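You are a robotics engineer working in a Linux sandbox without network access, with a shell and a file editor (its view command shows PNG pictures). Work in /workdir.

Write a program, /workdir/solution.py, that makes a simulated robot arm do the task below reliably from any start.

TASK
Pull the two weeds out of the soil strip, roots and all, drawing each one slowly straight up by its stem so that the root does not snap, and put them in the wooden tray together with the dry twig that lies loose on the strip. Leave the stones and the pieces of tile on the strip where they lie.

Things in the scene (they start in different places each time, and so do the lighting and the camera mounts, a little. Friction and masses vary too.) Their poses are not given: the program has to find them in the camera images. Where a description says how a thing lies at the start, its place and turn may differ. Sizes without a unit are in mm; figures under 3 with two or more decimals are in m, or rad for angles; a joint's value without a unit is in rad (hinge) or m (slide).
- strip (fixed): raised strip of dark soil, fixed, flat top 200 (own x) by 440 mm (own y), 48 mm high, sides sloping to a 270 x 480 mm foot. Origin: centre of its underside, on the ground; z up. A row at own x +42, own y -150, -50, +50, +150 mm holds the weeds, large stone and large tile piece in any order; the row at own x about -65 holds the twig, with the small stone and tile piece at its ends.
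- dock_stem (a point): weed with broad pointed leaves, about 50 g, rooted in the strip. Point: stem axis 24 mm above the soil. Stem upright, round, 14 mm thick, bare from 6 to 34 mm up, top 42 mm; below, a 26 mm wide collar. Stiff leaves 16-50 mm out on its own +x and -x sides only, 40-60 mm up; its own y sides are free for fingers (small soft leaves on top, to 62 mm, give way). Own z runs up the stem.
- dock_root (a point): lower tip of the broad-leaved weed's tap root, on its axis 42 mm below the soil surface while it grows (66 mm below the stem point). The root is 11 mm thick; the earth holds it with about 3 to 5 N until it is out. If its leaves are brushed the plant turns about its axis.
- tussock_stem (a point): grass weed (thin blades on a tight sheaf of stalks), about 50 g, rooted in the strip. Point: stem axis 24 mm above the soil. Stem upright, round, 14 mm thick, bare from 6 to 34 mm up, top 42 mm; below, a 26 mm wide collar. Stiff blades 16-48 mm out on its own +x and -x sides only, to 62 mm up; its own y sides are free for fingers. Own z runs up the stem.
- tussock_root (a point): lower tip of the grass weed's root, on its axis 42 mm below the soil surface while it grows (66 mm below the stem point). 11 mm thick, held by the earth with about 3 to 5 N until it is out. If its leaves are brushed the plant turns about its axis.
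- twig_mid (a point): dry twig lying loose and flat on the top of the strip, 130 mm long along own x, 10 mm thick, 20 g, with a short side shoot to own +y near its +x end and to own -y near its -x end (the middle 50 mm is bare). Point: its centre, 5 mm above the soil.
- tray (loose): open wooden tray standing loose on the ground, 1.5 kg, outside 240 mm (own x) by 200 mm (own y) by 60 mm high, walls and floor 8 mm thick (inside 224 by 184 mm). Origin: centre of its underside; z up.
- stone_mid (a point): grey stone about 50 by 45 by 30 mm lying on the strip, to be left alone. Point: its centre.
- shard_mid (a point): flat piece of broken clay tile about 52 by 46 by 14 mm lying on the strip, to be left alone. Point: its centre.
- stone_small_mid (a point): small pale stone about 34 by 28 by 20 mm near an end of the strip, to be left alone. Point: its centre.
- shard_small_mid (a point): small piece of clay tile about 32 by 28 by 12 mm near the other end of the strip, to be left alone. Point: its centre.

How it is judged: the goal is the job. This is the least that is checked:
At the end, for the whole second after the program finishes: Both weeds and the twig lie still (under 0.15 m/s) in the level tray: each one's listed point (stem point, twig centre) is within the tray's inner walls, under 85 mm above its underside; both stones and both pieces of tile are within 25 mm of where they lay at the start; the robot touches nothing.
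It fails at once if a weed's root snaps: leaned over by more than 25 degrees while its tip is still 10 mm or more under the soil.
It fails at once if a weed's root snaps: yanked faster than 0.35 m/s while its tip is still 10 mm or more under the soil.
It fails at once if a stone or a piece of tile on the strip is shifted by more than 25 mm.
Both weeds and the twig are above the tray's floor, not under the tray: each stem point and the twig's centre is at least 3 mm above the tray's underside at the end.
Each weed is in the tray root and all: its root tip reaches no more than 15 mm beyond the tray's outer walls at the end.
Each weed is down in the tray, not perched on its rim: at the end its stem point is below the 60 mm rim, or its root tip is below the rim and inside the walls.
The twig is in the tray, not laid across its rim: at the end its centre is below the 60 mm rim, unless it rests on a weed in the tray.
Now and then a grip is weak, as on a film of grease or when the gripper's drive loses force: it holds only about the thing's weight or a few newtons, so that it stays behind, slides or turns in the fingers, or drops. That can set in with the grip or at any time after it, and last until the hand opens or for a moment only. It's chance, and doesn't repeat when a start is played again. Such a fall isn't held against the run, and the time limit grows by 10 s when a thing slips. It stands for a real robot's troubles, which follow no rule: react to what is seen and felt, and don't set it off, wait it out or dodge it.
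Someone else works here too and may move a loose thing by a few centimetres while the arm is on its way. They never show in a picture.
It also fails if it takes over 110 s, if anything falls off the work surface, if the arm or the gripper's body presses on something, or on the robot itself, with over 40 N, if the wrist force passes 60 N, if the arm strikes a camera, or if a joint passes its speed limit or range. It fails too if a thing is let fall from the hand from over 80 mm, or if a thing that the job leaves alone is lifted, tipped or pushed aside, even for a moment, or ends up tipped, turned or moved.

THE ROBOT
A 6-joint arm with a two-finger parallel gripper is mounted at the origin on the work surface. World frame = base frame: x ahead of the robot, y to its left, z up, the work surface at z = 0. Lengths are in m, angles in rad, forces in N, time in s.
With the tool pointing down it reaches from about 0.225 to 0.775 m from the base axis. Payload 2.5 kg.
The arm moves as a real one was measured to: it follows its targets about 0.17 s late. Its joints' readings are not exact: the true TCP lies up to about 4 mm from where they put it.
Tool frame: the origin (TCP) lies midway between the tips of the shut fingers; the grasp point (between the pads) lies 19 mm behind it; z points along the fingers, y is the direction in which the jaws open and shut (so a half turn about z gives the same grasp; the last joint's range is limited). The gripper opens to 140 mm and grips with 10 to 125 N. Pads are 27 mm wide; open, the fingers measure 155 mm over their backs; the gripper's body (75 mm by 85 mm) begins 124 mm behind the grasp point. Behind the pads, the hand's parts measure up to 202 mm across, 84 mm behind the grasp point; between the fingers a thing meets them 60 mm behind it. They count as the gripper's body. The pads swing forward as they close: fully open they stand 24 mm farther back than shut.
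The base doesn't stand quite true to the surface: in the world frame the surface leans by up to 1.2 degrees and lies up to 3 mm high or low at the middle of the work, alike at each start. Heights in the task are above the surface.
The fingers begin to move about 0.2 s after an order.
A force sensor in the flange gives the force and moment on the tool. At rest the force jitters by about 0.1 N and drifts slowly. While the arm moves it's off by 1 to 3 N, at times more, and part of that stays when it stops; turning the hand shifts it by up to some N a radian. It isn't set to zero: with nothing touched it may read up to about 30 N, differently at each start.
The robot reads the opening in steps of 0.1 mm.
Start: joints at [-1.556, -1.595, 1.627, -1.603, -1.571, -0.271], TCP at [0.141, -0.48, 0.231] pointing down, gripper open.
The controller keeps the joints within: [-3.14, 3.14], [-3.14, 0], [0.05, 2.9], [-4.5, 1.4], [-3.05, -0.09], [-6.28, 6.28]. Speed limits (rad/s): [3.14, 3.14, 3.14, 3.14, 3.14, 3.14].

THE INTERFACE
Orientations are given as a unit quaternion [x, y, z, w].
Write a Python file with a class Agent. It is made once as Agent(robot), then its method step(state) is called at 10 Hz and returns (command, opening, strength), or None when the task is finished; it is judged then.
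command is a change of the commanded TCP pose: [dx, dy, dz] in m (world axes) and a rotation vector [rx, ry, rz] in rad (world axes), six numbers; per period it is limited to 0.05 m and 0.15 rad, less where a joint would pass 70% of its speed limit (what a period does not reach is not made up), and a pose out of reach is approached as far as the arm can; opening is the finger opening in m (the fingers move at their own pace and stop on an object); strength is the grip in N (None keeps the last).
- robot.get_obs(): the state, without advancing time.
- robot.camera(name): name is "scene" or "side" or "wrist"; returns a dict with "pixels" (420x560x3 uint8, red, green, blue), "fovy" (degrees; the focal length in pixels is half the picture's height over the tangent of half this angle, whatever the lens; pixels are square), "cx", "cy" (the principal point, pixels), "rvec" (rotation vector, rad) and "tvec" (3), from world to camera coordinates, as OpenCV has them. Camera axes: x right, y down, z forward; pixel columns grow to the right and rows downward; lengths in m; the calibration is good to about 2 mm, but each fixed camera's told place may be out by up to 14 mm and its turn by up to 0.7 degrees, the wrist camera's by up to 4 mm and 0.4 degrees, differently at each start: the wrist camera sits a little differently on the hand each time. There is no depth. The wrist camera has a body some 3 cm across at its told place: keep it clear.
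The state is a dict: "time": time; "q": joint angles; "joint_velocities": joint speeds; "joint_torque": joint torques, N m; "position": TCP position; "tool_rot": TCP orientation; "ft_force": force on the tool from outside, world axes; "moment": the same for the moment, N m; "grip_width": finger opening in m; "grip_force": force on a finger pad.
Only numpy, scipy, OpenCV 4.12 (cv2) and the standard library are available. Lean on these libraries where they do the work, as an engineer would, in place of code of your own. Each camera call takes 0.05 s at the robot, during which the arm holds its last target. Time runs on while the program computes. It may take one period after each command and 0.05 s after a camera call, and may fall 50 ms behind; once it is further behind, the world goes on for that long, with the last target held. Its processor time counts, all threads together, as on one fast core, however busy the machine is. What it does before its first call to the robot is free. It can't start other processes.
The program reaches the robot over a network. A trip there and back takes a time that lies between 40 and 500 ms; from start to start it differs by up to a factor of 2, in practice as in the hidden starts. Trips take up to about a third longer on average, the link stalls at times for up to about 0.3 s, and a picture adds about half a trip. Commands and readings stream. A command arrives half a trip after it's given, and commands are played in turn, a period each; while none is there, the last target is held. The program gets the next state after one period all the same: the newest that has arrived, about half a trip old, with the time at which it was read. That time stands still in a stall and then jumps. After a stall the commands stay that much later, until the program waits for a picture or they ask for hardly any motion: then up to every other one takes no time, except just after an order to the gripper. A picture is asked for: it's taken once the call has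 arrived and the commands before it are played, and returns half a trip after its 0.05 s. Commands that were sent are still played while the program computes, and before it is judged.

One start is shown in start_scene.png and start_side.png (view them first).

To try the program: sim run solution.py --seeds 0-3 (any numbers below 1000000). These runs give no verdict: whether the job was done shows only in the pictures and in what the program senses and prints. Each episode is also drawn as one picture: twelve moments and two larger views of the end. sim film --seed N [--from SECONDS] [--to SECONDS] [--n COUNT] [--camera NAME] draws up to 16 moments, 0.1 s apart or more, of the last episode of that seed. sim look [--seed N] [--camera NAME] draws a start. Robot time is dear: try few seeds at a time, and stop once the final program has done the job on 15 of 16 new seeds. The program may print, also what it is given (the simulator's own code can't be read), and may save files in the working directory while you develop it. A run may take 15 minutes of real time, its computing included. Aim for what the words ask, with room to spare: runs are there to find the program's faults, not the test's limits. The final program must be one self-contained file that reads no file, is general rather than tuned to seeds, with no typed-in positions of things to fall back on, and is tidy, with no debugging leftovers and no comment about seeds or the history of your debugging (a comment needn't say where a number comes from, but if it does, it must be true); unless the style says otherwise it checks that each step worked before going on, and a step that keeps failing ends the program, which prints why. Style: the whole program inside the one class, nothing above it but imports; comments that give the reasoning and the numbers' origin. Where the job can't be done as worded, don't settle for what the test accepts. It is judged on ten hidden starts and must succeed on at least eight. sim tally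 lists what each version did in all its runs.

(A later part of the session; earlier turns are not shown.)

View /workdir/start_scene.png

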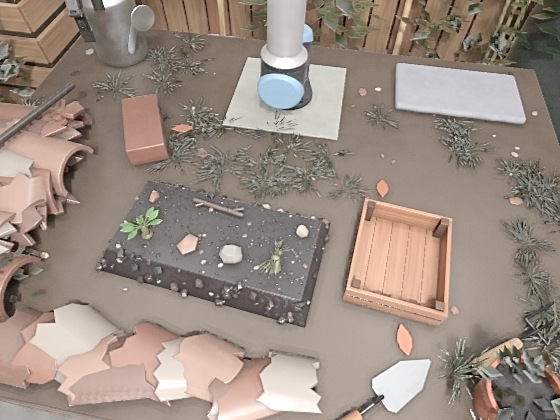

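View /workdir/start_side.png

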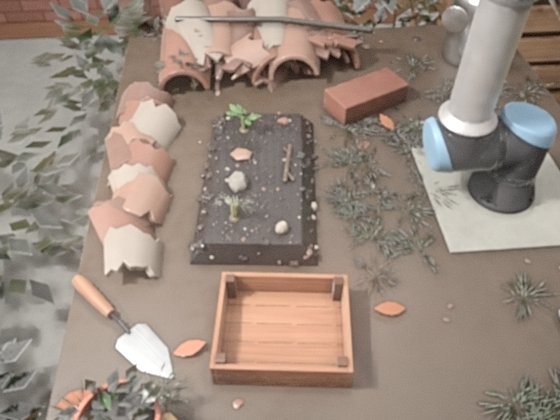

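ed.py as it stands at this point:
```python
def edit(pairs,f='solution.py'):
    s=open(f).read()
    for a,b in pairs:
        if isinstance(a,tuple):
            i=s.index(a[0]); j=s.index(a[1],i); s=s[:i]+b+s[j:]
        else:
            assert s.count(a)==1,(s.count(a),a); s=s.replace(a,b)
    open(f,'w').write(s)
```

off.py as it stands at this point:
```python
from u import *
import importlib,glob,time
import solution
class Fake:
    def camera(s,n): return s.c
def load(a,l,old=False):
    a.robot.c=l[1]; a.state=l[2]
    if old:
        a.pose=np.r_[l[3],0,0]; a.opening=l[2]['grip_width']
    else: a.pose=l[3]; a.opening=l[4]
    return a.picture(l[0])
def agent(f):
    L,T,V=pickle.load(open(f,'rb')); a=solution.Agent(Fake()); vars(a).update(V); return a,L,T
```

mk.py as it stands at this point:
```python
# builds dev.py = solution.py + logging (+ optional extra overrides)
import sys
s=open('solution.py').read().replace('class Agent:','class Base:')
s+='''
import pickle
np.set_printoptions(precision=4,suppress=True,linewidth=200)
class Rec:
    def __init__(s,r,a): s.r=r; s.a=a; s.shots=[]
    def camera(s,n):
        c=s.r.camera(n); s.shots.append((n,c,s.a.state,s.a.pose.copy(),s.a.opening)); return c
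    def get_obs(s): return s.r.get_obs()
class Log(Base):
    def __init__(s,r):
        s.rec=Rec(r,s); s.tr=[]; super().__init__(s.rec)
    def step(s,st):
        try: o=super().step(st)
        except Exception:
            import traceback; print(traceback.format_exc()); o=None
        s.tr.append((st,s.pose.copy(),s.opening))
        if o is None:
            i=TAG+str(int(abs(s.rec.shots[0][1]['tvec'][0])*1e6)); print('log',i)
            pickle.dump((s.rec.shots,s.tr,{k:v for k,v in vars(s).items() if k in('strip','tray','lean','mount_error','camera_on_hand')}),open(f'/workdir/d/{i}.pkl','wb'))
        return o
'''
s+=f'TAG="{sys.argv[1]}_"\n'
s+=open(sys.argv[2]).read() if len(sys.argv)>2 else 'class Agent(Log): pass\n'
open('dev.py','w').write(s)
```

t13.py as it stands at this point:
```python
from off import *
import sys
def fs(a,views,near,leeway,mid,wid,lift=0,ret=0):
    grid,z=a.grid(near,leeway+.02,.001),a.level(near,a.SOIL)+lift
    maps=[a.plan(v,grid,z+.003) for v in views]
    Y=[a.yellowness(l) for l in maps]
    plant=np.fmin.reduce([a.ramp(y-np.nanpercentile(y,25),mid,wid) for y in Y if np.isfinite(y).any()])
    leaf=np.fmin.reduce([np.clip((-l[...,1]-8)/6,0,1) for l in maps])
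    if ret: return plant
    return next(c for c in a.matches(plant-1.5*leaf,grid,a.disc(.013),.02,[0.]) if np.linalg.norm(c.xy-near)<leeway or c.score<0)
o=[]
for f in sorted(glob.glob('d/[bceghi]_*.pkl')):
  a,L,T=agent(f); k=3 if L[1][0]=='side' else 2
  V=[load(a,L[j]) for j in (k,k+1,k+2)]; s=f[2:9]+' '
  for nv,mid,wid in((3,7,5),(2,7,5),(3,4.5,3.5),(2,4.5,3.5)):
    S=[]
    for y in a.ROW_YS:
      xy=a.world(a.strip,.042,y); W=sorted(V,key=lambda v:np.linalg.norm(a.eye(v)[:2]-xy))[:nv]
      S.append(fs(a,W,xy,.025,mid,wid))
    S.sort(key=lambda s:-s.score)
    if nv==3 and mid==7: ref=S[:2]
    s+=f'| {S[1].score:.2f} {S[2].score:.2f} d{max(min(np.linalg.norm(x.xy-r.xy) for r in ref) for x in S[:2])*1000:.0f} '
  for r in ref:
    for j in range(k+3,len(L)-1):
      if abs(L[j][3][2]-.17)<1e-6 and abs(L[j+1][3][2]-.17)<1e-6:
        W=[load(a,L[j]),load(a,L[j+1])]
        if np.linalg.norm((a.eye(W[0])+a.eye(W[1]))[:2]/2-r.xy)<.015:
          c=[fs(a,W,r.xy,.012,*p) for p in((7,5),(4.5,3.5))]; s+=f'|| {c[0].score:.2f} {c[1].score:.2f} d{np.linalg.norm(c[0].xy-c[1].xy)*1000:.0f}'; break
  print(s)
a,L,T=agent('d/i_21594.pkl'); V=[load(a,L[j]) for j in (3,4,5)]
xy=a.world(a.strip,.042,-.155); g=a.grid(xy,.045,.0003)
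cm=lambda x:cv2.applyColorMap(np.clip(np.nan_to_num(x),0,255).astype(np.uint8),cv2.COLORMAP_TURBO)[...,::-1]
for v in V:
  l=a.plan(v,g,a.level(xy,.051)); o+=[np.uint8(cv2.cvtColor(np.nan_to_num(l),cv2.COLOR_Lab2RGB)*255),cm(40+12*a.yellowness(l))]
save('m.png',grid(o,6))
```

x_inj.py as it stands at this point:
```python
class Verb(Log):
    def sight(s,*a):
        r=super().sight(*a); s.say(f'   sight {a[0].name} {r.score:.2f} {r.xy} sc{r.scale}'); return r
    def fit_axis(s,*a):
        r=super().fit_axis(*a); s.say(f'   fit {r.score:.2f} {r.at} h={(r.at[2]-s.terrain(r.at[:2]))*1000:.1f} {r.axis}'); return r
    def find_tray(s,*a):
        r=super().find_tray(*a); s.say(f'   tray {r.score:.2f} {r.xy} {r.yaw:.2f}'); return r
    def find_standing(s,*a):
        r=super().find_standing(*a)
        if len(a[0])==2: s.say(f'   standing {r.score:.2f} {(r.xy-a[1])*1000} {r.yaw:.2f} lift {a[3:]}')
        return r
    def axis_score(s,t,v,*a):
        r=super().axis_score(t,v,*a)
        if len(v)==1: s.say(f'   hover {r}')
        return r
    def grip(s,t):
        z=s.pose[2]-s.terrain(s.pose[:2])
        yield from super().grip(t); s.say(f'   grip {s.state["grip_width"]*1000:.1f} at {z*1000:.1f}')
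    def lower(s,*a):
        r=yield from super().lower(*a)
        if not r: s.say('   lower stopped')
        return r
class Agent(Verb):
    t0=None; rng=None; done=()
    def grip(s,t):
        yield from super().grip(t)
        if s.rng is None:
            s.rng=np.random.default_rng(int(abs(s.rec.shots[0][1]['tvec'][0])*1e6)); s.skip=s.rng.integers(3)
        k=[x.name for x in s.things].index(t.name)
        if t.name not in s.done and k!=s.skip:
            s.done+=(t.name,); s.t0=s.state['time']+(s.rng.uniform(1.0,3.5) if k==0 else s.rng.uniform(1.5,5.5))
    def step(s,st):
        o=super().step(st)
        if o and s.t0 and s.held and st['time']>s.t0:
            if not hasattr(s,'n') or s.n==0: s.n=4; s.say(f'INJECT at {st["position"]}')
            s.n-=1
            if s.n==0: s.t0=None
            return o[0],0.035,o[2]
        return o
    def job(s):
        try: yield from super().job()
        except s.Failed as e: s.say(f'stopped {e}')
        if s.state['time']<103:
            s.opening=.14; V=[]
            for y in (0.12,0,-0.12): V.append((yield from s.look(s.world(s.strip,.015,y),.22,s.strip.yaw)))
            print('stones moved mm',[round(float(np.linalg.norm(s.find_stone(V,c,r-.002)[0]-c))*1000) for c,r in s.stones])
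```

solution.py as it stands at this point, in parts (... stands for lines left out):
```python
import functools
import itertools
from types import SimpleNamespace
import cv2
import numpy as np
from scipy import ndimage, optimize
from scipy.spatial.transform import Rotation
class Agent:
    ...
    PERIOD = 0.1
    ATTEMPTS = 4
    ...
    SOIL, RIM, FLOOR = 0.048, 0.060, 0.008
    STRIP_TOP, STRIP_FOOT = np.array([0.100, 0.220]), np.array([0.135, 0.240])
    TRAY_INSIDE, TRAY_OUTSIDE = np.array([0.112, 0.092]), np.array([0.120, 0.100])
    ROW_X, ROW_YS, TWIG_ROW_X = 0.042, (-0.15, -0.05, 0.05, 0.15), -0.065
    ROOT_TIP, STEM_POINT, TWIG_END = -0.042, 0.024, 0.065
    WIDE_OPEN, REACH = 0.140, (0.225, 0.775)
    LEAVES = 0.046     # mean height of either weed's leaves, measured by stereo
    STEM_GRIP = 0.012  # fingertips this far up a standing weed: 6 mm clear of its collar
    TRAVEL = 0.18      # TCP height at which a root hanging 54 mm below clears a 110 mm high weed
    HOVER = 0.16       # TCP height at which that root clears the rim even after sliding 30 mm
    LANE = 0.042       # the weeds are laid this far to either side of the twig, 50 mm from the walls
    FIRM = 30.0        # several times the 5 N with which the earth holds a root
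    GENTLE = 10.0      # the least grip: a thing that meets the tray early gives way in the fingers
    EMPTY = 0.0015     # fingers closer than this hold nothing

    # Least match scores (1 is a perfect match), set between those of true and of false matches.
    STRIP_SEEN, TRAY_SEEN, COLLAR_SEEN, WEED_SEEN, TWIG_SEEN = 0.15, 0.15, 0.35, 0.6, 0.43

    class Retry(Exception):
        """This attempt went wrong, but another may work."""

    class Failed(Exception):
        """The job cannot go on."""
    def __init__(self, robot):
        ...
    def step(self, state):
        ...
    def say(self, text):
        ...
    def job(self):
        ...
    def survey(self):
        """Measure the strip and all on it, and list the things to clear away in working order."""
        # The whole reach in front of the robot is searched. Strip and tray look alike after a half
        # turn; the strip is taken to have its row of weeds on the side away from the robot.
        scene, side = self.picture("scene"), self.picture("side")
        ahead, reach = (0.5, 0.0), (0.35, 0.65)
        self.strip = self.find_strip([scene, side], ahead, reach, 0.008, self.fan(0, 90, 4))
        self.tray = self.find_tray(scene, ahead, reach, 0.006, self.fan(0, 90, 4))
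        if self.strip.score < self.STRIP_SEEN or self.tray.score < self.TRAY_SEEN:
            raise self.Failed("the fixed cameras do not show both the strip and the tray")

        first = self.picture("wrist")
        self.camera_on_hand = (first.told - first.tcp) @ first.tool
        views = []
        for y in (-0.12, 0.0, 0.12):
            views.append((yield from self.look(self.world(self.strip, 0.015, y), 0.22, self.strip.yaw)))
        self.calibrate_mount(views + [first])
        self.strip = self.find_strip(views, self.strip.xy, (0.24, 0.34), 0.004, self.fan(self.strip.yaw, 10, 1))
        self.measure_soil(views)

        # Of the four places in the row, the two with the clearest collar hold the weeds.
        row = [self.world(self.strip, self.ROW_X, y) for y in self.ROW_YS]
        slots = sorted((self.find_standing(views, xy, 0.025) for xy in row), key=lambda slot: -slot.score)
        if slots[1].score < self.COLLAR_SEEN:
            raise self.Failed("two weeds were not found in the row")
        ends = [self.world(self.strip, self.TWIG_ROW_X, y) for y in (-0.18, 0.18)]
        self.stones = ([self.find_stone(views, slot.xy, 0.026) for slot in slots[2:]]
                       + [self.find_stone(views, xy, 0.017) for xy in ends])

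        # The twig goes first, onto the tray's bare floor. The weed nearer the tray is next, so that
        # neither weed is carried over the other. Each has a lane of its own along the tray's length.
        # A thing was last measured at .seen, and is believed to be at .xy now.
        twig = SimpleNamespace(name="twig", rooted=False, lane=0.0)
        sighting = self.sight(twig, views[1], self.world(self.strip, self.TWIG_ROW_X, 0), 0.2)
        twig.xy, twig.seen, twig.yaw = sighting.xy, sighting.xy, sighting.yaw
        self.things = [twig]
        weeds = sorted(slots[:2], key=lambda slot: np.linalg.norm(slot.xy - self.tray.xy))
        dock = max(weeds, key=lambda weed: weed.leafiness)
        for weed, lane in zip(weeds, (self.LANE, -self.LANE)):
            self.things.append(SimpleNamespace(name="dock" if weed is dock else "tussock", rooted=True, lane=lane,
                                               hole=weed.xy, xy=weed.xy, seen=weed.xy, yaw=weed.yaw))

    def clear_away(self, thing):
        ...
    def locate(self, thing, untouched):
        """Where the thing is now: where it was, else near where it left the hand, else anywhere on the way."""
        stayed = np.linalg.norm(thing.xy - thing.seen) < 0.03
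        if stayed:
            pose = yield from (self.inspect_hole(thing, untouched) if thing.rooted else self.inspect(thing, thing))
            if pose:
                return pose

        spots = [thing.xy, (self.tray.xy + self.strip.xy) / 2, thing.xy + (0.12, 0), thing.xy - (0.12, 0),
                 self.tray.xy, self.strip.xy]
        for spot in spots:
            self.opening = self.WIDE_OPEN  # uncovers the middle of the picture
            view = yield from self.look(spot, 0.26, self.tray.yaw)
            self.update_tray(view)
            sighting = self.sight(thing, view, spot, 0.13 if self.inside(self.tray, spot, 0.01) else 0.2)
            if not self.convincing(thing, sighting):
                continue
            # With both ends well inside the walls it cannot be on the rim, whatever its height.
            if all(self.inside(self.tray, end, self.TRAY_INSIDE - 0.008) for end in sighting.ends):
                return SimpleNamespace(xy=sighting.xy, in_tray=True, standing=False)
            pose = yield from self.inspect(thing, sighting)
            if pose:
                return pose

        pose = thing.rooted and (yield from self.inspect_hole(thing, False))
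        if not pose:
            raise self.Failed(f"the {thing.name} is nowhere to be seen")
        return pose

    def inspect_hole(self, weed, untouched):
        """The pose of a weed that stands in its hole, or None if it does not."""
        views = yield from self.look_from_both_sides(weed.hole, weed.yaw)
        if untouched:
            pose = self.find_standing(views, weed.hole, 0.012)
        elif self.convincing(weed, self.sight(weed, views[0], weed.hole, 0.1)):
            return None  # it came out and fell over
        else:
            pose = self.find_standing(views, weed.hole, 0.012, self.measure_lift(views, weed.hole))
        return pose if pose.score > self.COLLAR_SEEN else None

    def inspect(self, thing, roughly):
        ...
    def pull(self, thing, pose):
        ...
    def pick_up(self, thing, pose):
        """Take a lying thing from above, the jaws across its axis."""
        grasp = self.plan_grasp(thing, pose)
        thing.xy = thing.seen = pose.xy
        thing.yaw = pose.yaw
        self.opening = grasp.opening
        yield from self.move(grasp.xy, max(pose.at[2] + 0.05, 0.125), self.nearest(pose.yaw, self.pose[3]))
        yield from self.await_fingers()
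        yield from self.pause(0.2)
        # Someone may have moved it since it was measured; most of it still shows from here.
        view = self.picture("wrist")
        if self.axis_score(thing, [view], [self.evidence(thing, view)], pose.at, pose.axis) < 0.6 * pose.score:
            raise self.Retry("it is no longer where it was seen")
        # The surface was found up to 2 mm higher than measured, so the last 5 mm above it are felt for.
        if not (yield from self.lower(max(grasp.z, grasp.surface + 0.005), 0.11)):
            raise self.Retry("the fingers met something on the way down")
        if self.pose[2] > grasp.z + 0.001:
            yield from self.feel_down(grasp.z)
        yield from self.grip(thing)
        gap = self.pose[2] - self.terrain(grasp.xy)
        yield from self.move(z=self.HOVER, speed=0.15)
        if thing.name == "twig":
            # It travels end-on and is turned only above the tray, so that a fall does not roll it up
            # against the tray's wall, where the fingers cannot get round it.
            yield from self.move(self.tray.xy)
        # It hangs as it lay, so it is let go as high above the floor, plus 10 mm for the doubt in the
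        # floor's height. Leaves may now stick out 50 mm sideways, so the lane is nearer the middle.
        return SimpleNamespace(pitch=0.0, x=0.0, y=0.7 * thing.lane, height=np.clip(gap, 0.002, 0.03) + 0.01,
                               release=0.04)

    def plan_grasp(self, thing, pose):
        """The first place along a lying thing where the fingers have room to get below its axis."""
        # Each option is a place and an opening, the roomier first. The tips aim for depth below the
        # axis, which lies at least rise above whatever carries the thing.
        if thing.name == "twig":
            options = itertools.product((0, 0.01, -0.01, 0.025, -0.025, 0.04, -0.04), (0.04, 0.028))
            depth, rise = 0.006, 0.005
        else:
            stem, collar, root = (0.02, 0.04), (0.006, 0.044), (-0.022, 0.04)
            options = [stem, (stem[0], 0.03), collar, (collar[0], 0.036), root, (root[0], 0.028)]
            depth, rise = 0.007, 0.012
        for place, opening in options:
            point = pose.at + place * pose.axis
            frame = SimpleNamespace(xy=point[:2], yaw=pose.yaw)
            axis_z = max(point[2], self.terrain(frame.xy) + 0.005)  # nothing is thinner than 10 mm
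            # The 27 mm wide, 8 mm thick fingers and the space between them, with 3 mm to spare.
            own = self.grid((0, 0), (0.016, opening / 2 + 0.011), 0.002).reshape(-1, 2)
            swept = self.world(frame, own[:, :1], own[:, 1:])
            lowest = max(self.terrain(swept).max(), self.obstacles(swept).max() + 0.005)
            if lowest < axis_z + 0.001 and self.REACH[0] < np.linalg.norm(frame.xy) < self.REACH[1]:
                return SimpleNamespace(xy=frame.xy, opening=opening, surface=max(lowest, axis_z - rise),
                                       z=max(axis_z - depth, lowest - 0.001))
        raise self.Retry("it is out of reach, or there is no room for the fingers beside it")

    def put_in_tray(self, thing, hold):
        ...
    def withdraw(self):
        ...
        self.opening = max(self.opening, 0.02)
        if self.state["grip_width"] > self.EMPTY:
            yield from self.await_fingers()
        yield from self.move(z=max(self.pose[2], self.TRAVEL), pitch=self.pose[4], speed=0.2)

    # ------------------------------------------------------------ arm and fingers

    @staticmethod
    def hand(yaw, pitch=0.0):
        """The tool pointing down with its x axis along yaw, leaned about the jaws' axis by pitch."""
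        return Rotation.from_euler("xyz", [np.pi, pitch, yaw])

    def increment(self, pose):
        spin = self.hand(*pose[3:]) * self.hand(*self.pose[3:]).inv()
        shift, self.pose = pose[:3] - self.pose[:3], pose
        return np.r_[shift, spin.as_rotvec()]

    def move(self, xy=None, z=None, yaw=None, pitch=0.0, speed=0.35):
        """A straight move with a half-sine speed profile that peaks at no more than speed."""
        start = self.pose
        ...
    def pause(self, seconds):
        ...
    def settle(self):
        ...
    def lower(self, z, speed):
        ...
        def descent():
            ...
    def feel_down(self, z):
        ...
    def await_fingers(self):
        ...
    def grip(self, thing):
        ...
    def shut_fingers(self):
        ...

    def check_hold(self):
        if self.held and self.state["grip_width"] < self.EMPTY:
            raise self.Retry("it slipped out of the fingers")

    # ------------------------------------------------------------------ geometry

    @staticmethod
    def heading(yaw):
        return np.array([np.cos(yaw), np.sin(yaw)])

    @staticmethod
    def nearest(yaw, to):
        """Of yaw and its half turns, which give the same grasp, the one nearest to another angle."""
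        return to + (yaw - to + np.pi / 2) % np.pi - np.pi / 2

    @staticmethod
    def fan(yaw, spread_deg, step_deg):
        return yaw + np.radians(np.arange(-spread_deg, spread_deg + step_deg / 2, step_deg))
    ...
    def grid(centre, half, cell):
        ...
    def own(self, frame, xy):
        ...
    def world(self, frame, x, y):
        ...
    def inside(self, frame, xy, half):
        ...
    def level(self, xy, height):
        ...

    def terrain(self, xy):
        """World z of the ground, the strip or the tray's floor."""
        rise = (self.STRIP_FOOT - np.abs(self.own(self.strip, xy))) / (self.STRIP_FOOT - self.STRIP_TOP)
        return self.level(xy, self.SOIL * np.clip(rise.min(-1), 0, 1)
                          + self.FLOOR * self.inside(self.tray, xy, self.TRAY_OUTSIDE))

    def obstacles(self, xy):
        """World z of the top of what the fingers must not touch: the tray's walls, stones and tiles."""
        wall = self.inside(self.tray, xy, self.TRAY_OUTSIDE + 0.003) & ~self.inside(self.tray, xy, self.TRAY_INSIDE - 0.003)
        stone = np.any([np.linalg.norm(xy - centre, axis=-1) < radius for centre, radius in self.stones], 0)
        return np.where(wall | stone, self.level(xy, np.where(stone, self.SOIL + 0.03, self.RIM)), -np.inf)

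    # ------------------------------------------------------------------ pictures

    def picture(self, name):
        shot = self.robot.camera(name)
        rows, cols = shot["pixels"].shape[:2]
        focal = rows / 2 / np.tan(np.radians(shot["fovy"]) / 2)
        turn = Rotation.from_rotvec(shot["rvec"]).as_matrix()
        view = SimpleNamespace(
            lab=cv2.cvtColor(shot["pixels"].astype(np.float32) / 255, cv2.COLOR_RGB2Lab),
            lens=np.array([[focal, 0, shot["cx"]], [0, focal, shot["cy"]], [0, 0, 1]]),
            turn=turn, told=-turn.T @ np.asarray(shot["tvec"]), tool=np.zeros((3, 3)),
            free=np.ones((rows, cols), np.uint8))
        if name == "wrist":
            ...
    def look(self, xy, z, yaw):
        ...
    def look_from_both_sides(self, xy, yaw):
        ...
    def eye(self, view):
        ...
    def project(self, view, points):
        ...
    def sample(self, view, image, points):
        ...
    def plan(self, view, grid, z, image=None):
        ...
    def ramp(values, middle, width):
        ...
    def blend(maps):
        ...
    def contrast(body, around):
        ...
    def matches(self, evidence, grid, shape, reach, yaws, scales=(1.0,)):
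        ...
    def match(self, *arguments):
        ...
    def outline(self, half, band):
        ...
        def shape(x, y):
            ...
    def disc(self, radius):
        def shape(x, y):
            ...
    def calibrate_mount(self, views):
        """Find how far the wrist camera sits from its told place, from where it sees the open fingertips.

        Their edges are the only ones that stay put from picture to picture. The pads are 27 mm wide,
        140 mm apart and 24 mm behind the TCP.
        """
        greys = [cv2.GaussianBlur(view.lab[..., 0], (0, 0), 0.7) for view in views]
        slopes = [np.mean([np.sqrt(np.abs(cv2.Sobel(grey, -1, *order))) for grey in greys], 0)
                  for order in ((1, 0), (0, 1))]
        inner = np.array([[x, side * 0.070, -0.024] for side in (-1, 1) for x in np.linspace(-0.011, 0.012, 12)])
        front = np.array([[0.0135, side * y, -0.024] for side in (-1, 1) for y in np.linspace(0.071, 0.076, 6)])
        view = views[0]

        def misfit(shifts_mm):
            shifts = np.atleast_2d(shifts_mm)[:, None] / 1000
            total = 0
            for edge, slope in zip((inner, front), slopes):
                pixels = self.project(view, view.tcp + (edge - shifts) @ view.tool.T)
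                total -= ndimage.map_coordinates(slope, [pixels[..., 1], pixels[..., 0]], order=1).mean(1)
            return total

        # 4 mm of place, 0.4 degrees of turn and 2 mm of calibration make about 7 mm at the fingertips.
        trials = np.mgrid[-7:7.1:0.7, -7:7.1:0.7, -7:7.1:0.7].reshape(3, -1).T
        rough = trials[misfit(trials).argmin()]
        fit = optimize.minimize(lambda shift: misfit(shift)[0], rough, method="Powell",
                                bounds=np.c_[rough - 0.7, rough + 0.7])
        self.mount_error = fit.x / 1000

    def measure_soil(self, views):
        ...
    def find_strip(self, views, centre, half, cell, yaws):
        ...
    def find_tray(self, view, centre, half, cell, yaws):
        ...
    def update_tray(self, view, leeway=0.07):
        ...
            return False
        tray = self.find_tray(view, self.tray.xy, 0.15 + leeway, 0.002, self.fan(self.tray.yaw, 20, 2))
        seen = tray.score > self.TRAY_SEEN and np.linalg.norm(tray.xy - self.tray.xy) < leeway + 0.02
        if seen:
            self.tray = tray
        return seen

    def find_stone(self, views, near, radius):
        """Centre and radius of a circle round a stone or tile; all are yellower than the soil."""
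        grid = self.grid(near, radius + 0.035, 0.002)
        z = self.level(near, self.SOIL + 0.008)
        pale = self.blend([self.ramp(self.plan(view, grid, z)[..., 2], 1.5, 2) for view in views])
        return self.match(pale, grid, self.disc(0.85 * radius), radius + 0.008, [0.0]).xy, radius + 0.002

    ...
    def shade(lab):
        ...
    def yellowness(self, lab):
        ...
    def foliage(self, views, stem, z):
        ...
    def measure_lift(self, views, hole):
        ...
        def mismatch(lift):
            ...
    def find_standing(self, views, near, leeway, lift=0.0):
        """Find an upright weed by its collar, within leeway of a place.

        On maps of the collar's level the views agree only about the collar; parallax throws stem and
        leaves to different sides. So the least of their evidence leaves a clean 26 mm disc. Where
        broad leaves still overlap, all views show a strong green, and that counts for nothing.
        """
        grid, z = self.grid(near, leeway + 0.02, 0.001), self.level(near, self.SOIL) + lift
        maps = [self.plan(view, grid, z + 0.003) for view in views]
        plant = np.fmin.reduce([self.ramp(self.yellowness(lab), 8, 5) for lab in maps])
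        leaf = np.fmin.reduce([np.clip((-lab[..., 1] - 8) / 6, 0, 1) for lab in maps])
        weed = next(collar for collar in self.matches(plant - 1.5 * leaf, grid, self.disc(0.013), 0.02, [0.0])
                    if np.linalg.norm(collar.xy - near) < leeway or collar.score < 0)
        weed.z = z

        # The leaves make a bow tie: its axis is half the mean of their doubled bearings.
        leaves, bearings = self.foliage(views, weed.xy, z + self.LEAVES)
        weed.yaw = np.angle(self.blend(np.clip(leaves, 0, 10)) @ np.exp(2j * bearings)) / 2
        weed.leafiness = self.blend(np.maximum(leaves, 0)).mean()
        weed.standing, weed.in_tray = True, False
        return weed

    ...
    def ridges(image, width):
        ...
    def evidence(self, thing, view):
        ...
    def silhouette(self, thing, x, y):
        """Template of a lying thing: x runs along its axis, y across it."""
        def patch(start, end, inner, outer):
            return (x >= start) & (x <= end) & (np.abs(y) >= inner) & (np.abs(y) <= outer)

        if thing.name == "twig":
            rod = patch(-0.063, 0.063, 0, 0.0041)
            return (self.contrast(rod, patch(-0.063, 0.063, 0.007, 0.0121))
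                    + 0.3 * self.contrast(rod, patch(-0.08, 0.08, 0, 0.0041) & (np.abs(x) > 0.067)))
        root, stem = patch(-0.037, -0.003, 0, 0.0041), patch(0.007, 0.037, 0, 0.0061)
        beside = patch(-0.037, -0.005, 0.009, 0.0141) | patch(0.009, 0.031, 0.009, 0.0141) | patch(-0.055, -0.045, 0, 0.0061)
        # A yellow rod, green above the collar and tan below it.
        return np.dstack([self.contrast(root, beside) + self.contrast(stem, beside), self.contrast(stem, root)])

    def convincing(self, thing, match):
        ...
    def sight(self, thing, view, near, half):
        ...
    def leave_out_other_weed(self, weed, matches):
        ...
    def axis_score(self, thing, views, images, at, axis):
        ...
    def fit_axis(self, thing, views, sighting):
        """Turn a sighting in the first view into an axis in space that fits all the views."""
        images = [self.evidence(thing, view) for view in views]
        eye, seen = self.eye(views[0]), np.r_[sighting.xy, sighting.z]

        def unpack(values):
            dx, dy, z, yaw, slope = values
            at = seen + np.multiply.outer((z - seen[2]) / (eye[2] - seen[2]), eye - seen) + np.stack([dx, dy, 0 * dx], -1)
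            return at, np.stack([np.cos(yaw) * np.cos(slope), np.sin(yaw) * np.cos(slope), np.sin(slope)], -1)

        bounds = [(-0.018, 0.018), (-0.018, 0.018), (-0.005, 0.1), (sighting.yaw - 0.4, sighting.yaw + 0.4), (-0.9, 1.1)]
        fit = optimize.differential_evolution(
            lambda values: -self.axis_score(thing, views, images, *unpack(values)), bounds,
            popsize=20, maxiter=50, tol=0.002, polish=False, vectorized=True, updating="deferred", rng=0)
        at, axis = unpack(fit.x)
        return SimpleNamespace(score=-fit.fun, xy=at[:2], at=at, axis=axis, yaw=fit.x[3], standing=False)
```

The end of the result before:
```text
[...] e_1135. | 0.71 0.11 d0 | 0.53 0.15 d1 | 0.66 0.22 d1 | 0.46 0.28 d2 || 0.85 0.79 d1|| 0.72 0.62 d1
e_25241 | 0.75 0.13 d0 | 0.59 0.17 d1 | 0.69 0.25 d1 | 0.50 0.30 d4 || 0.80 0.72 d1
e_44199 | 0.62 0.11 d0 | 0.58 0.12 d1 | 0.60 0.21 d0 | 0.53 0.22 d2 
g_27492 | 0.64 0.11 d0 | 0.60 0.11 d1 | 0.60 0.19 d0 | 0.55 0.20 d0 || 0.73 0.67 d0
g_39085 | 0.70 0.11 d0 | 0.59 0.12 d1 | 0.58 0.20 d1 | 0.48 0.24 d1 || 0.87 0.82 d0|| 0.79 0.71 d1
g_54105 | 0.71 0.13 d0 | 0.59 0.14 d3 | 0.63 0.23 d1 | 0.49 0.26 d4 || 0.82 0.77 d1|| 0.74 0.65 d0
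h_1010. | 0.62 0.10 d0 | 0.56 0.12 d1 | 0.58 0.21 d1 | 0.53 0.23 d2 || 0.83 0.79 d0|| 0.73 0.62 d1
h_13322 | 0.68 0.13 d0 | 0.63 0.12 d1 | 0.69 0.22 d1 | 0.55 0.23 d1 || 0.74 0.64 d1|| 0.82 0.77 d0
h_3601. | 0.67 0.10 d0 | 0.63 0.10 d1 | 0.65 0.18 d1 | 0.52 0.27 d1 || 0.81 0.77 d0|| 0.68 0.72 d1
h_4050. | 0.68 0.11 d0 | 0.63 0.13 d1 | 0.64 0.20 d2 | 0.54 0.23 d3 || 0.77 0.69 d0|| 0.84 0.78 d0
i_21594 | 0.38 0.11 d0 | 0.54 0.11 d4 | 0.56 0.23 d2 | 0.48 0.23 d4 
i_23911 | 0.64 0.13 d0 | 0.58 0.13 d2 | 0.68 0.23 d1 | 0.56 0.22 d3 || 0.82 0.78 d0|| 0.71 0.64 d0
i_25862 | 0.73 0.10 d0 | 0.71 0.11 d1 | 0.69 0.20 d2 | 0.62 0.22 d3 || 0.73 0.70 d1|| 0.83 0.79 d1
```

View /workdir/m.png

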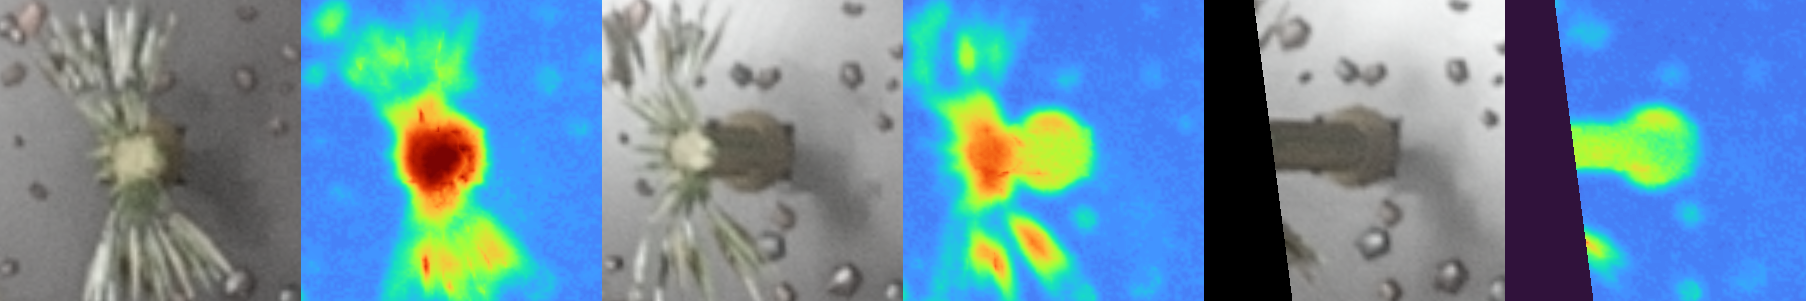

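```bash
cd /workdir; python3 - <<'E'
from ed import edit
edit([
("        plant = np.fmin.reduce([self.ramp(self.yellowness(lab), 8, 5) for lab in maps])\n",
 "        # Glare halves the collar's yellowness, so the threshold lies low.\n        plant = np.fmin.reduce([self.ramp(self.above_soil(self.yellowness(lab)), 5.5, 4) for lab in maps])\n"),
("    def find_stone(",'''    @staticmethod
    def above_soil(values):
        """A map of the strip's top less the level of the bare soil, which fills much of it."""
        seen = values[np.isfinite(values)]
        return values - (np.percentile(seen, 25) if seen.size else 0)

    def find_stone('''),
("self.ramp(self.plan(view, grid, z)[..., 2], 1.5, 2)","self.ramp(self.above_soil(self.plan(view, grid, z)[..., 2]), 2, 1.5)"),
("0.15, 0.15, 0.35, 0.6","0.15, 0.15, 0.3, 0.6"),
("self.calibrate_mount(views + [first])","self.calibrate_mount([first] + views)"),
("        view = views[0]\n","        view = views[0]  # taken before the arm moved, so its TCP is exactly the commanded one\n"),
(("    def obstacles(","    # ------------------------------------------------------------------ pictures"),'''    def obstacles(self, xy):
        """World z of the top of what the fingers must keep off: the tray's walls, stones and rooted weeds."""
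        wall = (self.inside(self.tray, xy, self.TRAY_OUTSIDE + 0.003)
                & ~self.inside(self.tray, xy, self.TRAY_INSIDE - 0.003))
        top = np.where(wall, self.RIM, -np.inf)
        for centre, radius in self.stones:
            top[np.linalg.norm(xy - centre, axis=-1) < radius] = self.SOIL + 0.030
        for weed in self.things:
            if weed.rooted:  # its stiff leaves, a bow tie, stop a finger dead
                along, across = np.abs(self.own(SimpleNamespace(xy=weed.hole, yaw=weed.yaw), xy)).T
                top[(np.hypot(along, across) < 0.054) & (across < 0.015 + 0.6 * along)] = self.SOIL + 0.062
        return self.level(xy, top)

'''),
("""(root[0], 0.028)]""","""(root[0], 0.026),
                       (-0.032, 0.026)]"""),
(("        stayed = np.linalg.norm","    def inspect_hole"),'''        moved = np.linalg.norm(thing.xy - thing.seen) > 0.03
        spots = [thing.xy, (self.tray.xy + self.strip.xy) / 2, thing.xy + (0.12, 0), thing.xy - (0.12, 0),
                 self.tray.xy, self.strip.xy]
        searches = [self.search(thing, spot) for spot in spots]
        if thing.rooted:  # even a weed that was drawn right out can drop back into its hole
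            searches.insert(1 if moved else 0, self.inspect_hole(thing, untouched))
        elif not moved:
            searches.insert(0, self.inspect(thing, thing))
        for search in searches:
            pose = yield from search
            if pose:
                return pose
        raise self.Failed(f"the {thing.name} is nowhere to be seen")

    def search(self, thing, spot):
        """The pose of a thing that lies within sight from high above a spot, or None."""
        self.opening = self.WIDE_OPEN  # uncovers the middle of the picture
        view = yield from self.look(spot, 0.26, self.tray.yaw)
        self.update_tray(view)
        sighting = self.sight(thing, view, spot, 0.13 if self.inside(self.tray, spot, 0.01) else 0.2)
        if not self.convincing(thing, sighting):
            return None
        # With both ends well inside the walls it cannot be on the rim, whatever its height.
        if all(self.inside(self.tray, end, self.TRAY_INSIDE - 0.008) for end in sighting.ends):
            return SimpleNamespace(xy=sighting.xy, in_tray=True, standing=False)
        return (yield from self.inspect(thing, sighting))

'''),
(("        # It hangs as it lay","    def plan_grasp"),'''        # It hangs as it lay, so it is let go as high above the floor, plus 10 mm for the doubt in the
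        # floor's height and, for a weed, 15 mm for what already lies there. Leaves may now stick out
        # 50 mm sideways, so the lane is nearer the middle.
        height = np.clip(gap, 0.002, 0.025) + (0.010 if thing.name == "twig" else 0.025)
        return SimpleNamespace(pitch=0.0, x=0.0, y=0.7 * thing.lane, height=height, release=0.04)

'''),
("""patch(0.009, 0.031, 0.009, 0.0141) | patch(-0.055, -0.045, 0, 0.0061)""","""patch(0.009, 0.031, 0.009, 0.0141)
        beside |= patch(-0.055, -0.045, 0, 0.0061)  # beyond the root's tip"""),
("""            at = seen + np.multiply.outer((z - seen[2]) / (eye[2] - seen[2]), eye - seen) + np.stack([dx, dy, 0 * dx], -1)
""","""            on_ray = seen + np.multiply.outer((z - seen[2]) / (eye[2] - seen[2]), eye - seen)
            at = on_ray + np.stack([dx, dy, np.zeros_like(dx)], -1)
"""),
("""(-0.005, 0.1), (sighting.yaw - 0.4, sighting.yaw + 0.4), (-0.9, 1.1)]""","""(-0.005, 0.1),
                  (sighting.yaw - 0.4, sighting.yaw + 0.4), (-0.9, 1.1)]"""),
])
E
cat > t14.py <<'E'
from off import *
from types import SimpleNamespace as NS
o=[]
for f in sorted(glob.glob('d/[bceghi]_*.pkl')):
  a,L,T=agent(f); k=3 if L[1][0]=='side' else 2
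  V=[load(a,L[j]) for j in (k,k+1,k+2)]; m0=a.mount_error; a.mount_error=np.zeros(3); a.calibrate_mount([load(a,L[k-1])]+V); a.measure_soil(V)
  S=sorted((a.find_standing(V,a.world(a.strip,.042,y),.025) for y in a.ROW_YS),key=lambda s:-s.score)
  print(f,[round(s.score,2) for s in S],m0*1000,a.mount_error*1000,a.lean*[57,57,1000])
  g=a.grid(a.strip.xy,(.13,.25),.001)
  a.stones=st=[a.find_stone(V,s.xy,.026) for s in S[2:]]+[a.find_stone(V,a.world(a.strip,-.065,y),.017) for y in(-.18,.18)]
  a.things=[NS(rooted=True,hole=s.xy,yaw=s.yaw) for s in S[:2]]
  im2=np.uint8(a.blend([a.plan(v,g,a.level(g,.056),L[j][1]['pixels'].astype(np.float32)) for v,j in zip(V,(k,k+1,k+2))]))
  ob=np.uint8(a.obstacles(g.reshape(-1,2)).reshape(g.shape[:2])>0)
  cv2.drawContours(im2,cv2.findContours(ob,cv2.RETR_LIST,1)[0],-1,(255,0,0)); o.append(im2)
save('m.png',grid(o,4))
E
python3 t14.py
```

View /workdir/m.png

```text
d/b_3936.pkl [0.68, 0.63, 0.15, 0.07] [ 3.6831 -2.0888  4.7837] [ 3.5107 -1.8582  4.83  ] [ 0.9095  0.5451 -0.354 ]
d/c_22888.pkl [0.86, 0.73, 0.22, 0.2] [ 0.6906 -0.9173 -0.5332] [ 0.3781 -0.6776 -0.4525] [ 0.6847  0.306  -0.6507]
d/c_32302.pkl [0.83, 0.78, 0.15, 0.15] [3.4704 2.2896 2.3986] [3.1845 2.4373 2.4119] [ 0.7211  0.35   -0.0815]
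d/c_45874.pkl [0.81, 0.72, 0.19, 0.17] [ 2.0332 -1.0888  5.4603] [ 1.7068 -0.9265  5.3773] [ 0.5151  0.4548 -2.0182]
d/c_804.pkl [0.81, 0.61, 0.17, 0.13] [ 4.6017 -2.0248  2.8154] [ 4.2674 -1.8701  2.8143] [ 1.1356  0.0034 -0.8526]
d/e_1135.pkl [0.82, 0.69, 0.17, 0.12] [ 1.0919 -0.1373  4.2   ] [0.7989 0.0413 4.4067] [ 0.3525 -0.1262 -1.3256]
d/e_25241.pkl [0.74, 0.74, 0.19, 0.16] [ 1.9885 -1.8719  5.419 ] [ 1.7274 -1.669   5.3207] [ 0.6443  0.3586 -0.4726]
d/e_44199.pkl [0.83, 0.62, 0.16, 0.14] [-1.4753 -2.1762  1.9018] [-1.6366 -1.9968  1.9303] [ 1.0658  0.1288 -0.0753]
d/g_27492.pkl [0.83, 0.64, 0.15, 0.09] [ 1.1131 -2.9217  4.2817] [ 0.813  -2.793   4.3551] [ 1.2441  0.348  -0.7201]
d/g_39085.pkl [0.81, 0.64, 0.16, 0.13] [3.9143 1.2323 1.2156] [3.4761 1.9253 0.9324] [ 0.8081  0.5803 -0.4371]
d/g_54105.pkl [0.83, 0.67, 0.18, 0.15] [2.9616 0.1051 4.2599] [2.054  0.547  4.2001] [ 0.8027 -0.1467 -1.639 ]
d/h_1010.pkl [0.82, 0.61, 0.15, 0.15] [ 0.5876 -0.1065  6.0032] [0.291  0.0469 6.1687] [ 0.4421  0.4168 -0.7007]
d/h_13322.pkl [0.71, 0.71, 0.18, 0.16] [ 1.2475 -3.4245  4.9002] [ 1.1561 -3.1905  4.7248] [1.436  0.0095 0.0361]
d/h_3601.pkl [0.77, 0.7, 0.14, 0.05] [ 3.5278 -1.4565  4.2002] [ 3.457  -1.1202  3.5125] [ 0.5514  0.5414 -0.5369]
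d/h_4050.pkl [0.7, 0.67, 0.15, 0.06] [ 4.7813 -2.5416  1.0955] [ 4.6676 -2.3313  1.0264] [ 0.4044 -0.2925 -1.1523]
d/i_21594.pkl [0.6, 0.52, 0.16, 0.16] [ 3.9192 -0.2492  4.8331] [ 3.6598 -0.0684  4.8153] [ 0.6055 -0.0194 -0.3265]
d/i_23911.pkl [0.8, 0.68, 0.18, 0.08] [0.4779 1.1753 1.4222] [0.3034 1.2985 1.4768] [ 1.4245  0.4742 -0.3044]
d/i_25862.pkl [0.8, 0.71, 0.15, 0.14] [1.3762 2.9255 5.3722] [1.12   3.1641 5.3582] [ 0.1918  0.5704 -1.0408]
```

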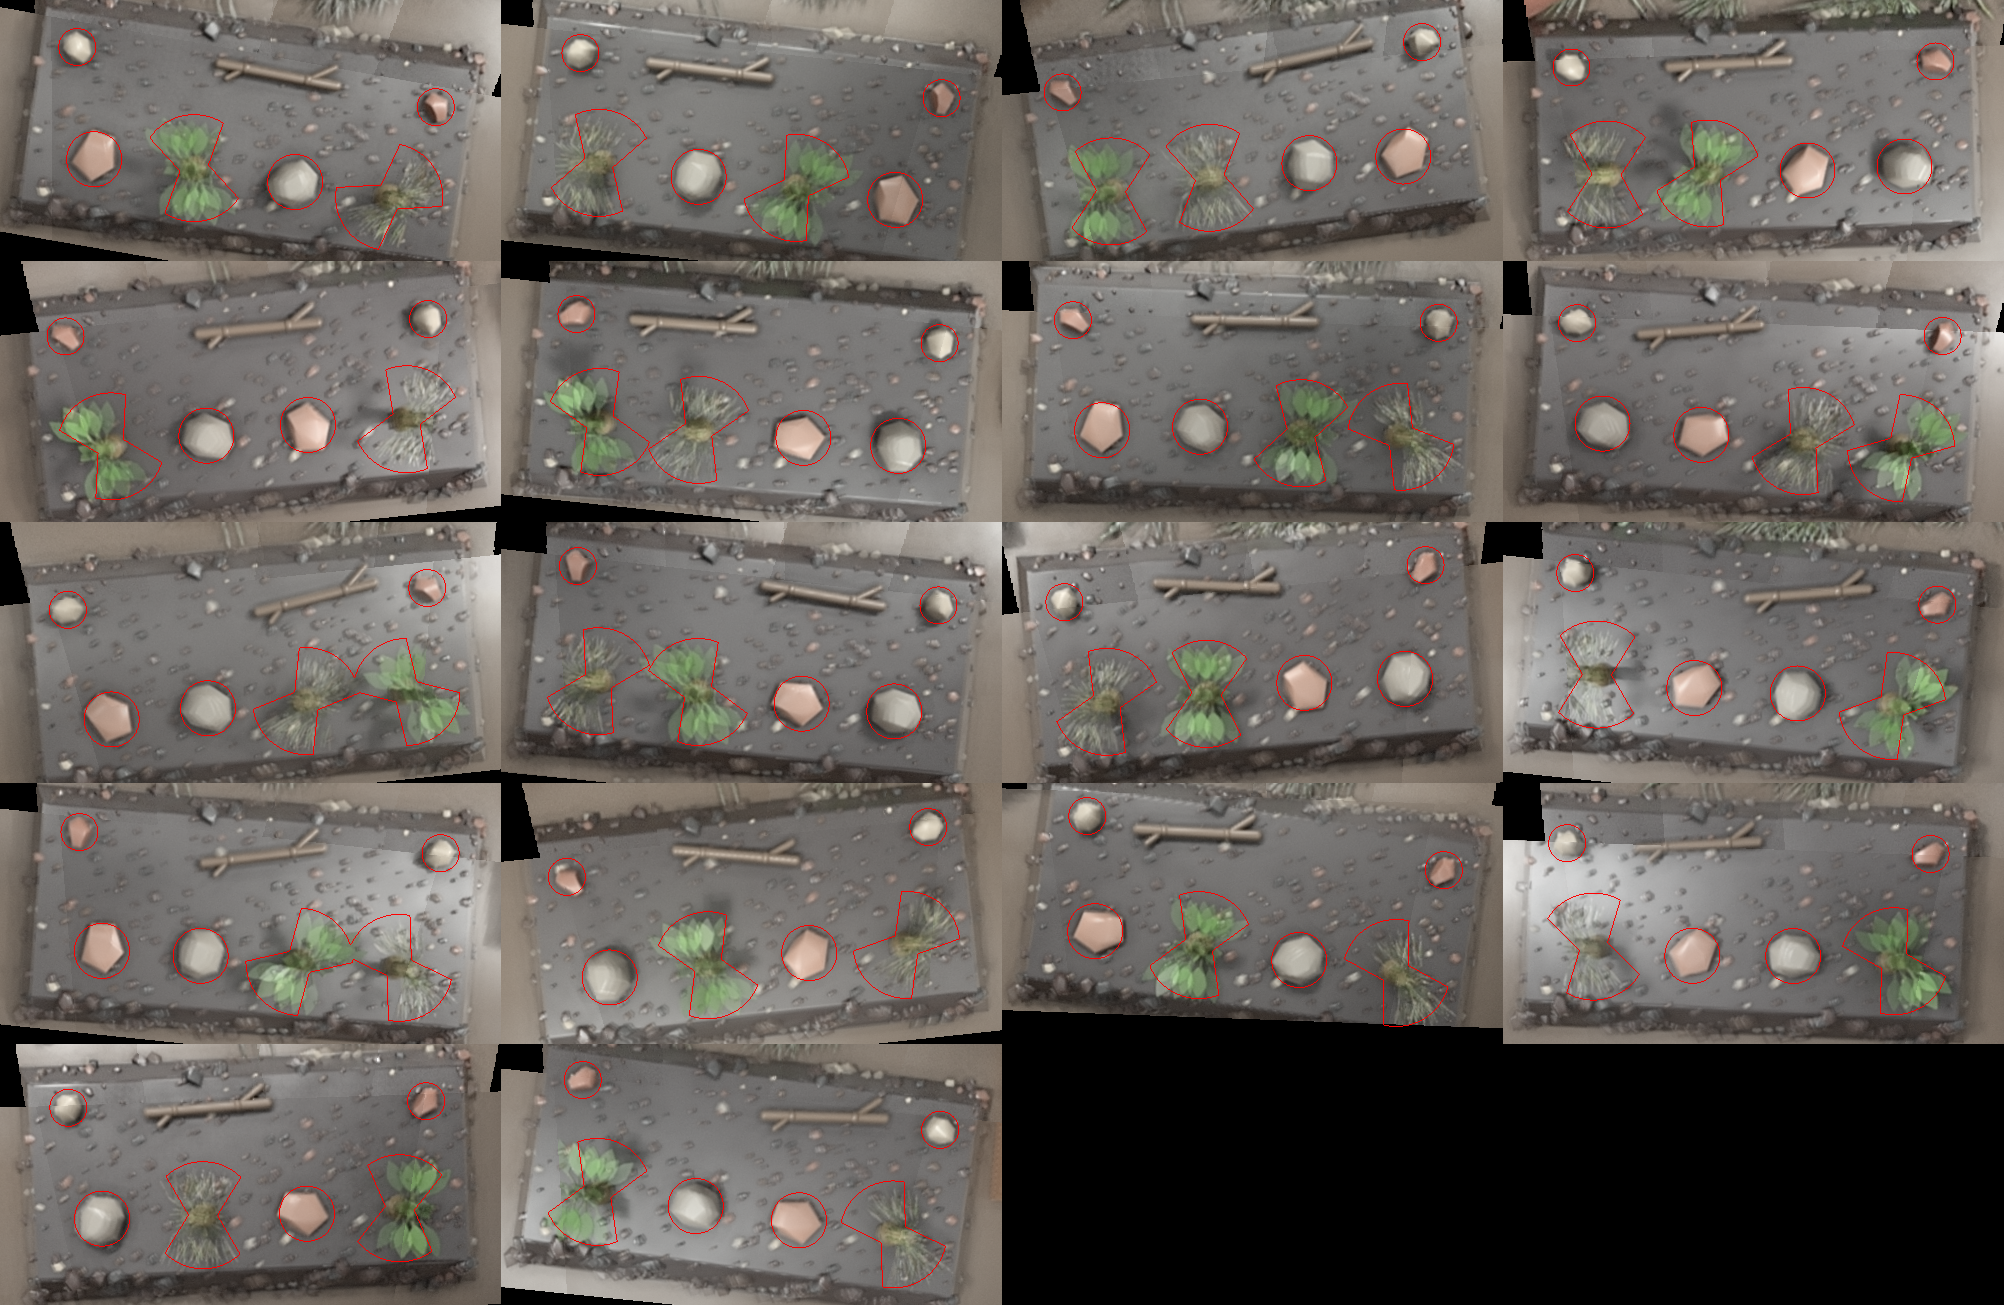

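```bash
cd /workdir; sed -i "s/if s.state\['time'\]<103:/if s.state['time']<103 and hasattr(s,'stones'):/" x_inj.py; python3 mk.py j x_inj.py; sim run dev.py --seeds 128,15,16,17 | grep -v '   tray'
```

```text
seed 128: ran (91.77 s, 2.84 s of it while the program computed)
  peaks (forces smoothed over 0.04 s; joint_speed as a share of its limit): {'wrist_N': 10.68, 'joint_speed': 0.58}
  printed:
      6.1 s     sight twig 0.76 [ 0.483  -0.0057] sc1.06
     10.3 s     sight twig 0.83 [ 0.483  -0.0057] sc1.06
     10.3 s     fit 0.87 [ 0.4864 -0.0072  0.0515] h=4.5 [ 0.2137  0.9769 -0.0089]
     12.1 s     hover [0.8287]
     17.4 s     grip 7.6 at -0.4
     19.0 s  INJECT at [ 0.4867 -0.0063  0.1588]
     20.0 s  twig: it slipped out of the fingers
     22.3 s     sight twig 0.74 [0.5353 0.0775] sc1.06
     25.8 s     sight twig 0.76 [0.5393 0.0795] sc1.06
     25.8 s     fit 0.82 [0.5353 0.0802 0.0514] h=3.0 [0.5525 0.8329 0.0327]
     27.6 s     hover [0.8202]
     32.7 s     grip 17.4 at -0.5
     42.4 s     sight twig 0.58 [0.57 0.43] sc0.92
     42.4 s  the twig is in the tray
     45.7 s     standing 0.80 [-4. -1.] -0.30 lift ()
     49.4 s     grip 12.1 at 12.1
     59.3 s     sight tussock 0.74 [0.562 0.472] sc0.65
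     59.3 s  the tussock is in the tray
     63.4 s     standing 0.70 [2. 0.] 0.41 lift ()
     67.0 s     grip 12.2 at 12.0
     68.7 s  INJECT at [ 0.5902 -0.1314  0.1034]
     69.7 s  dock: it slipped out of the fingers
     72.2 s     sight dock 0.54 [ 0.6422 -0.0794] sc0.65
     72.2 s     standing 0.66 [ 4. -1.] 0.40 lift (np.float64(0.026000000000000002),)
     75.8 s     grip 12.2 at 37.9
     85.2 s     sight dock 0.85 [0.562 0.392] sc0.65
     85.2 s  the dock is in the tray
    stones moved mm [0, 0, 2, 7]
     90.0 s  done: both weeds and the twig were seen in the tray
    log j_49848
seed 15: ran (73.67 s, 2.8 s of it while the program computed)
  peaks (forces smoothed over 0.04 s; joint_speed as a share of its limit): {'wrist_N': 8.45, 'joint_speed': 0.52}
  printed:
      6.0 s     sight twig 0.78 [0.4915 0.0339] sc1.06
     10.2 s     sight twig 0.84 [0.4895 0.0299] sc1.06
     10.2 s     fit 0.91 [0.4936 0.0312 0.0498] h=2.3 [-0.0225 -0.9997  0.0041]
     11.9 s     hover [0.8833]
     16.9 s     grip 7.5 at -0.8
     19.9 s  INJECT at [0.482  0.3345 0.1599]
     20.9 s  twig: it slipped out of the fingers
     22.1 s     sight twig 0.65 [0.522 0.356] sc0.92
     22.1 s  the twig is in the tray
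     25.5 s     standing 0.82 [ 0. -2.] 0.33 lift ()
     29.4 s     grip 12.2 at 12.0
     38.5 s     sight tussock 0.84 [0.468 0.374] sc0.65
     38.5 s  the tussock is in the tray
     42.4 s     standing 0.74 [ 3. -1.] -0.36 lift ()
     45.9 s     grip 12.3 at 12.0
     48.7 s  INJECT at [ 0.5724 -0.199   0.1455]
     49.7 s  dock: it slipped out of the fingers
     50.9 s     sight dock 0.92 [ 0.5386 -0.2219] sc0.85
     54.1 s     sight dock 0.91 [ 0.5406 -0.2239] sc1.05
     54.1 s     fit 0.95 [ 0.5389 -0.2194  0.0585] h=13.1 [-0.936  -0.351  -0.0246]
     55.9 s     hover [0.9761]
     58.6 s     grip 11.8 at 5.7
     67.5 s     sight dock 0.73 [0.476 0.32 ] sc0.85
     67.5 s  the dock is in the tray
    stones moved mm [0, 0, 0, 0]
     71.9 s  done: both weeds and the twig were seen in the tray
    log j_25862
seed 16: ran (59.33 s, 2.11 s of it while the program computed)
  peaks (forces smoothed over 0.04 s; joint_speed as a share of its limit): {'wrist_N': 10.45, 'joint_speed': 0.56}; upsets: ['tray was moved 20 mm at 18.6 s']
  printed:
      5.5 s     sight twig 0.70 [ 0.4691 -0.1186] sc0.92
      9.6 s     sight twig 0.85 [ 0.4711 -0.1306] sc1.06
      9.6 s     fit 0.88 [ 0.4741 -0.1312  0.0524] h=5.5 [ 0.0624 -0.998   0.0046]
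     11.2 s     hover [0.8404]
     15.6 s     grip 7.5 at 2.7
     18.9 s  INJECT at [0.5192 0.3137 0.1603]
     19.8 s  twig: it slipped out of the fingers
     22.5 s     sight twig 0.74 [0.5619 0.4189] sc0.92
     22.5 s  the twig is in the tray
     25.6 s     standing 0.71 [ 0. -1.] 0.46 lift ()
     28.8 s     grip 12.2 at 12.0
     38.4 s     sight dock 0.87 [0.534 0.478] sc0.65
     38.4 s  the dock is in the tray
     42.4 s     standing 0.81 [ 2. -1.] 0.23 lift ()
     45.8 s     grip 12.2 at 12.0
     51.0 s  INJECT at [0.5615 0.2718 0.1638]
     52.0 s  tussock: it slipped out of the fingers
     53.4 s     sight tussock 0.80 [0.5724 0.382 ] sc0.85
     53.4 s  the tussock is in the tray
    stones moved mm [0, 0, 0, 2]
     57.8 s  done: both weeds and the twig were seen in the tray
    log j_21594
seed 17: ran (76.91 s, 3.32 s of it while the program computed)
  peaks (forces smoothed over 0.04 s; joint_speed as a share of its limit): {'wrist_N': 15.05, 'joint_speed': 0.45}
  printed:
      5.4 s     sight twig 0.81 [ 0.493  -0.1137] sc1.06
      9.5 s     sight twig 0.85 [ 0.491  -0.1137] sc1.06
      9.5 s     fit 0.88 [ 0.4945 -0.1143  0.051 ] h=4.9 [ 0.0807 -0.9967 -0.0044]
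     11.1 s     hover [0.8674]
     15.3 s     grip 7.5 at 3.7
     18.0 s  INJECT at [0.5082 0.1553 0.1602]
     18.9 s  twig: it slipped out of the fingers
     20.9 s     sight twig 0.60 [0.5312 0.3356] sc0.92
     23.8 s     sight twig 0.57 [0.5252 0.3336] sc0.92
     23.8 s     fit 0.54 [0.5288 0.338  0.0083] h=2.2 [ 0.6079 -0.7924 -0.0505]
     23.8 s  the twig is in the tray
     28.2 s     standing 0.71 [ 2. -1.] 0.13 lift ()
     31.5 s     grip 12.2 at 12.0
     41.7 s     sight dock 0.78 [0.54  0.428] sc0.85
     41.7 s  the dock is in the tray
     45.9 s     standing 0.77 [2. 1.] 0.06 lift ()
     49.3 s     grip 12.2 at 12.0
     52.4 s  INJECT at [ 0.5967 -0.2596  0.1782]
     53.3 s  tussock: it slipped out of the fingers
     54.4 s     sight tussock 0.92 [ 0.5651 -0.1734] sc1.05
     57.2 s     sight tussock 0.94 [ 0.5611 -0.1734] sc1.05
     57.2 s     fit 1.00 [ 0.5637 -0.1693  0.059 ] h=11.5 [-0.6553  0.7546 -0.0341]
     58.9 s     hover [0.9958]
     62.1 s     grip 11.8 at 4.1
     70.8 s     sight tussock 0.73 [0.492 0.35 ] sc1.05
     70.8 s  the tussock is in the tray
    stones moved mm [0, 3, 0, 0]
     75.3 s  done: both weeds and the twig were seen in the tray
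    log j_38332
seed 15 drawn, picture: /workdir/pics/film_34_15.png
seed 16 drawn, picture: /workdir/pics/film_34_16.png
seed 17 drawn, picture: /workdir/pics/film_34_17.png
seed 128 drawn, picture: /workdir/pics/film_34_128.png
4 run
```

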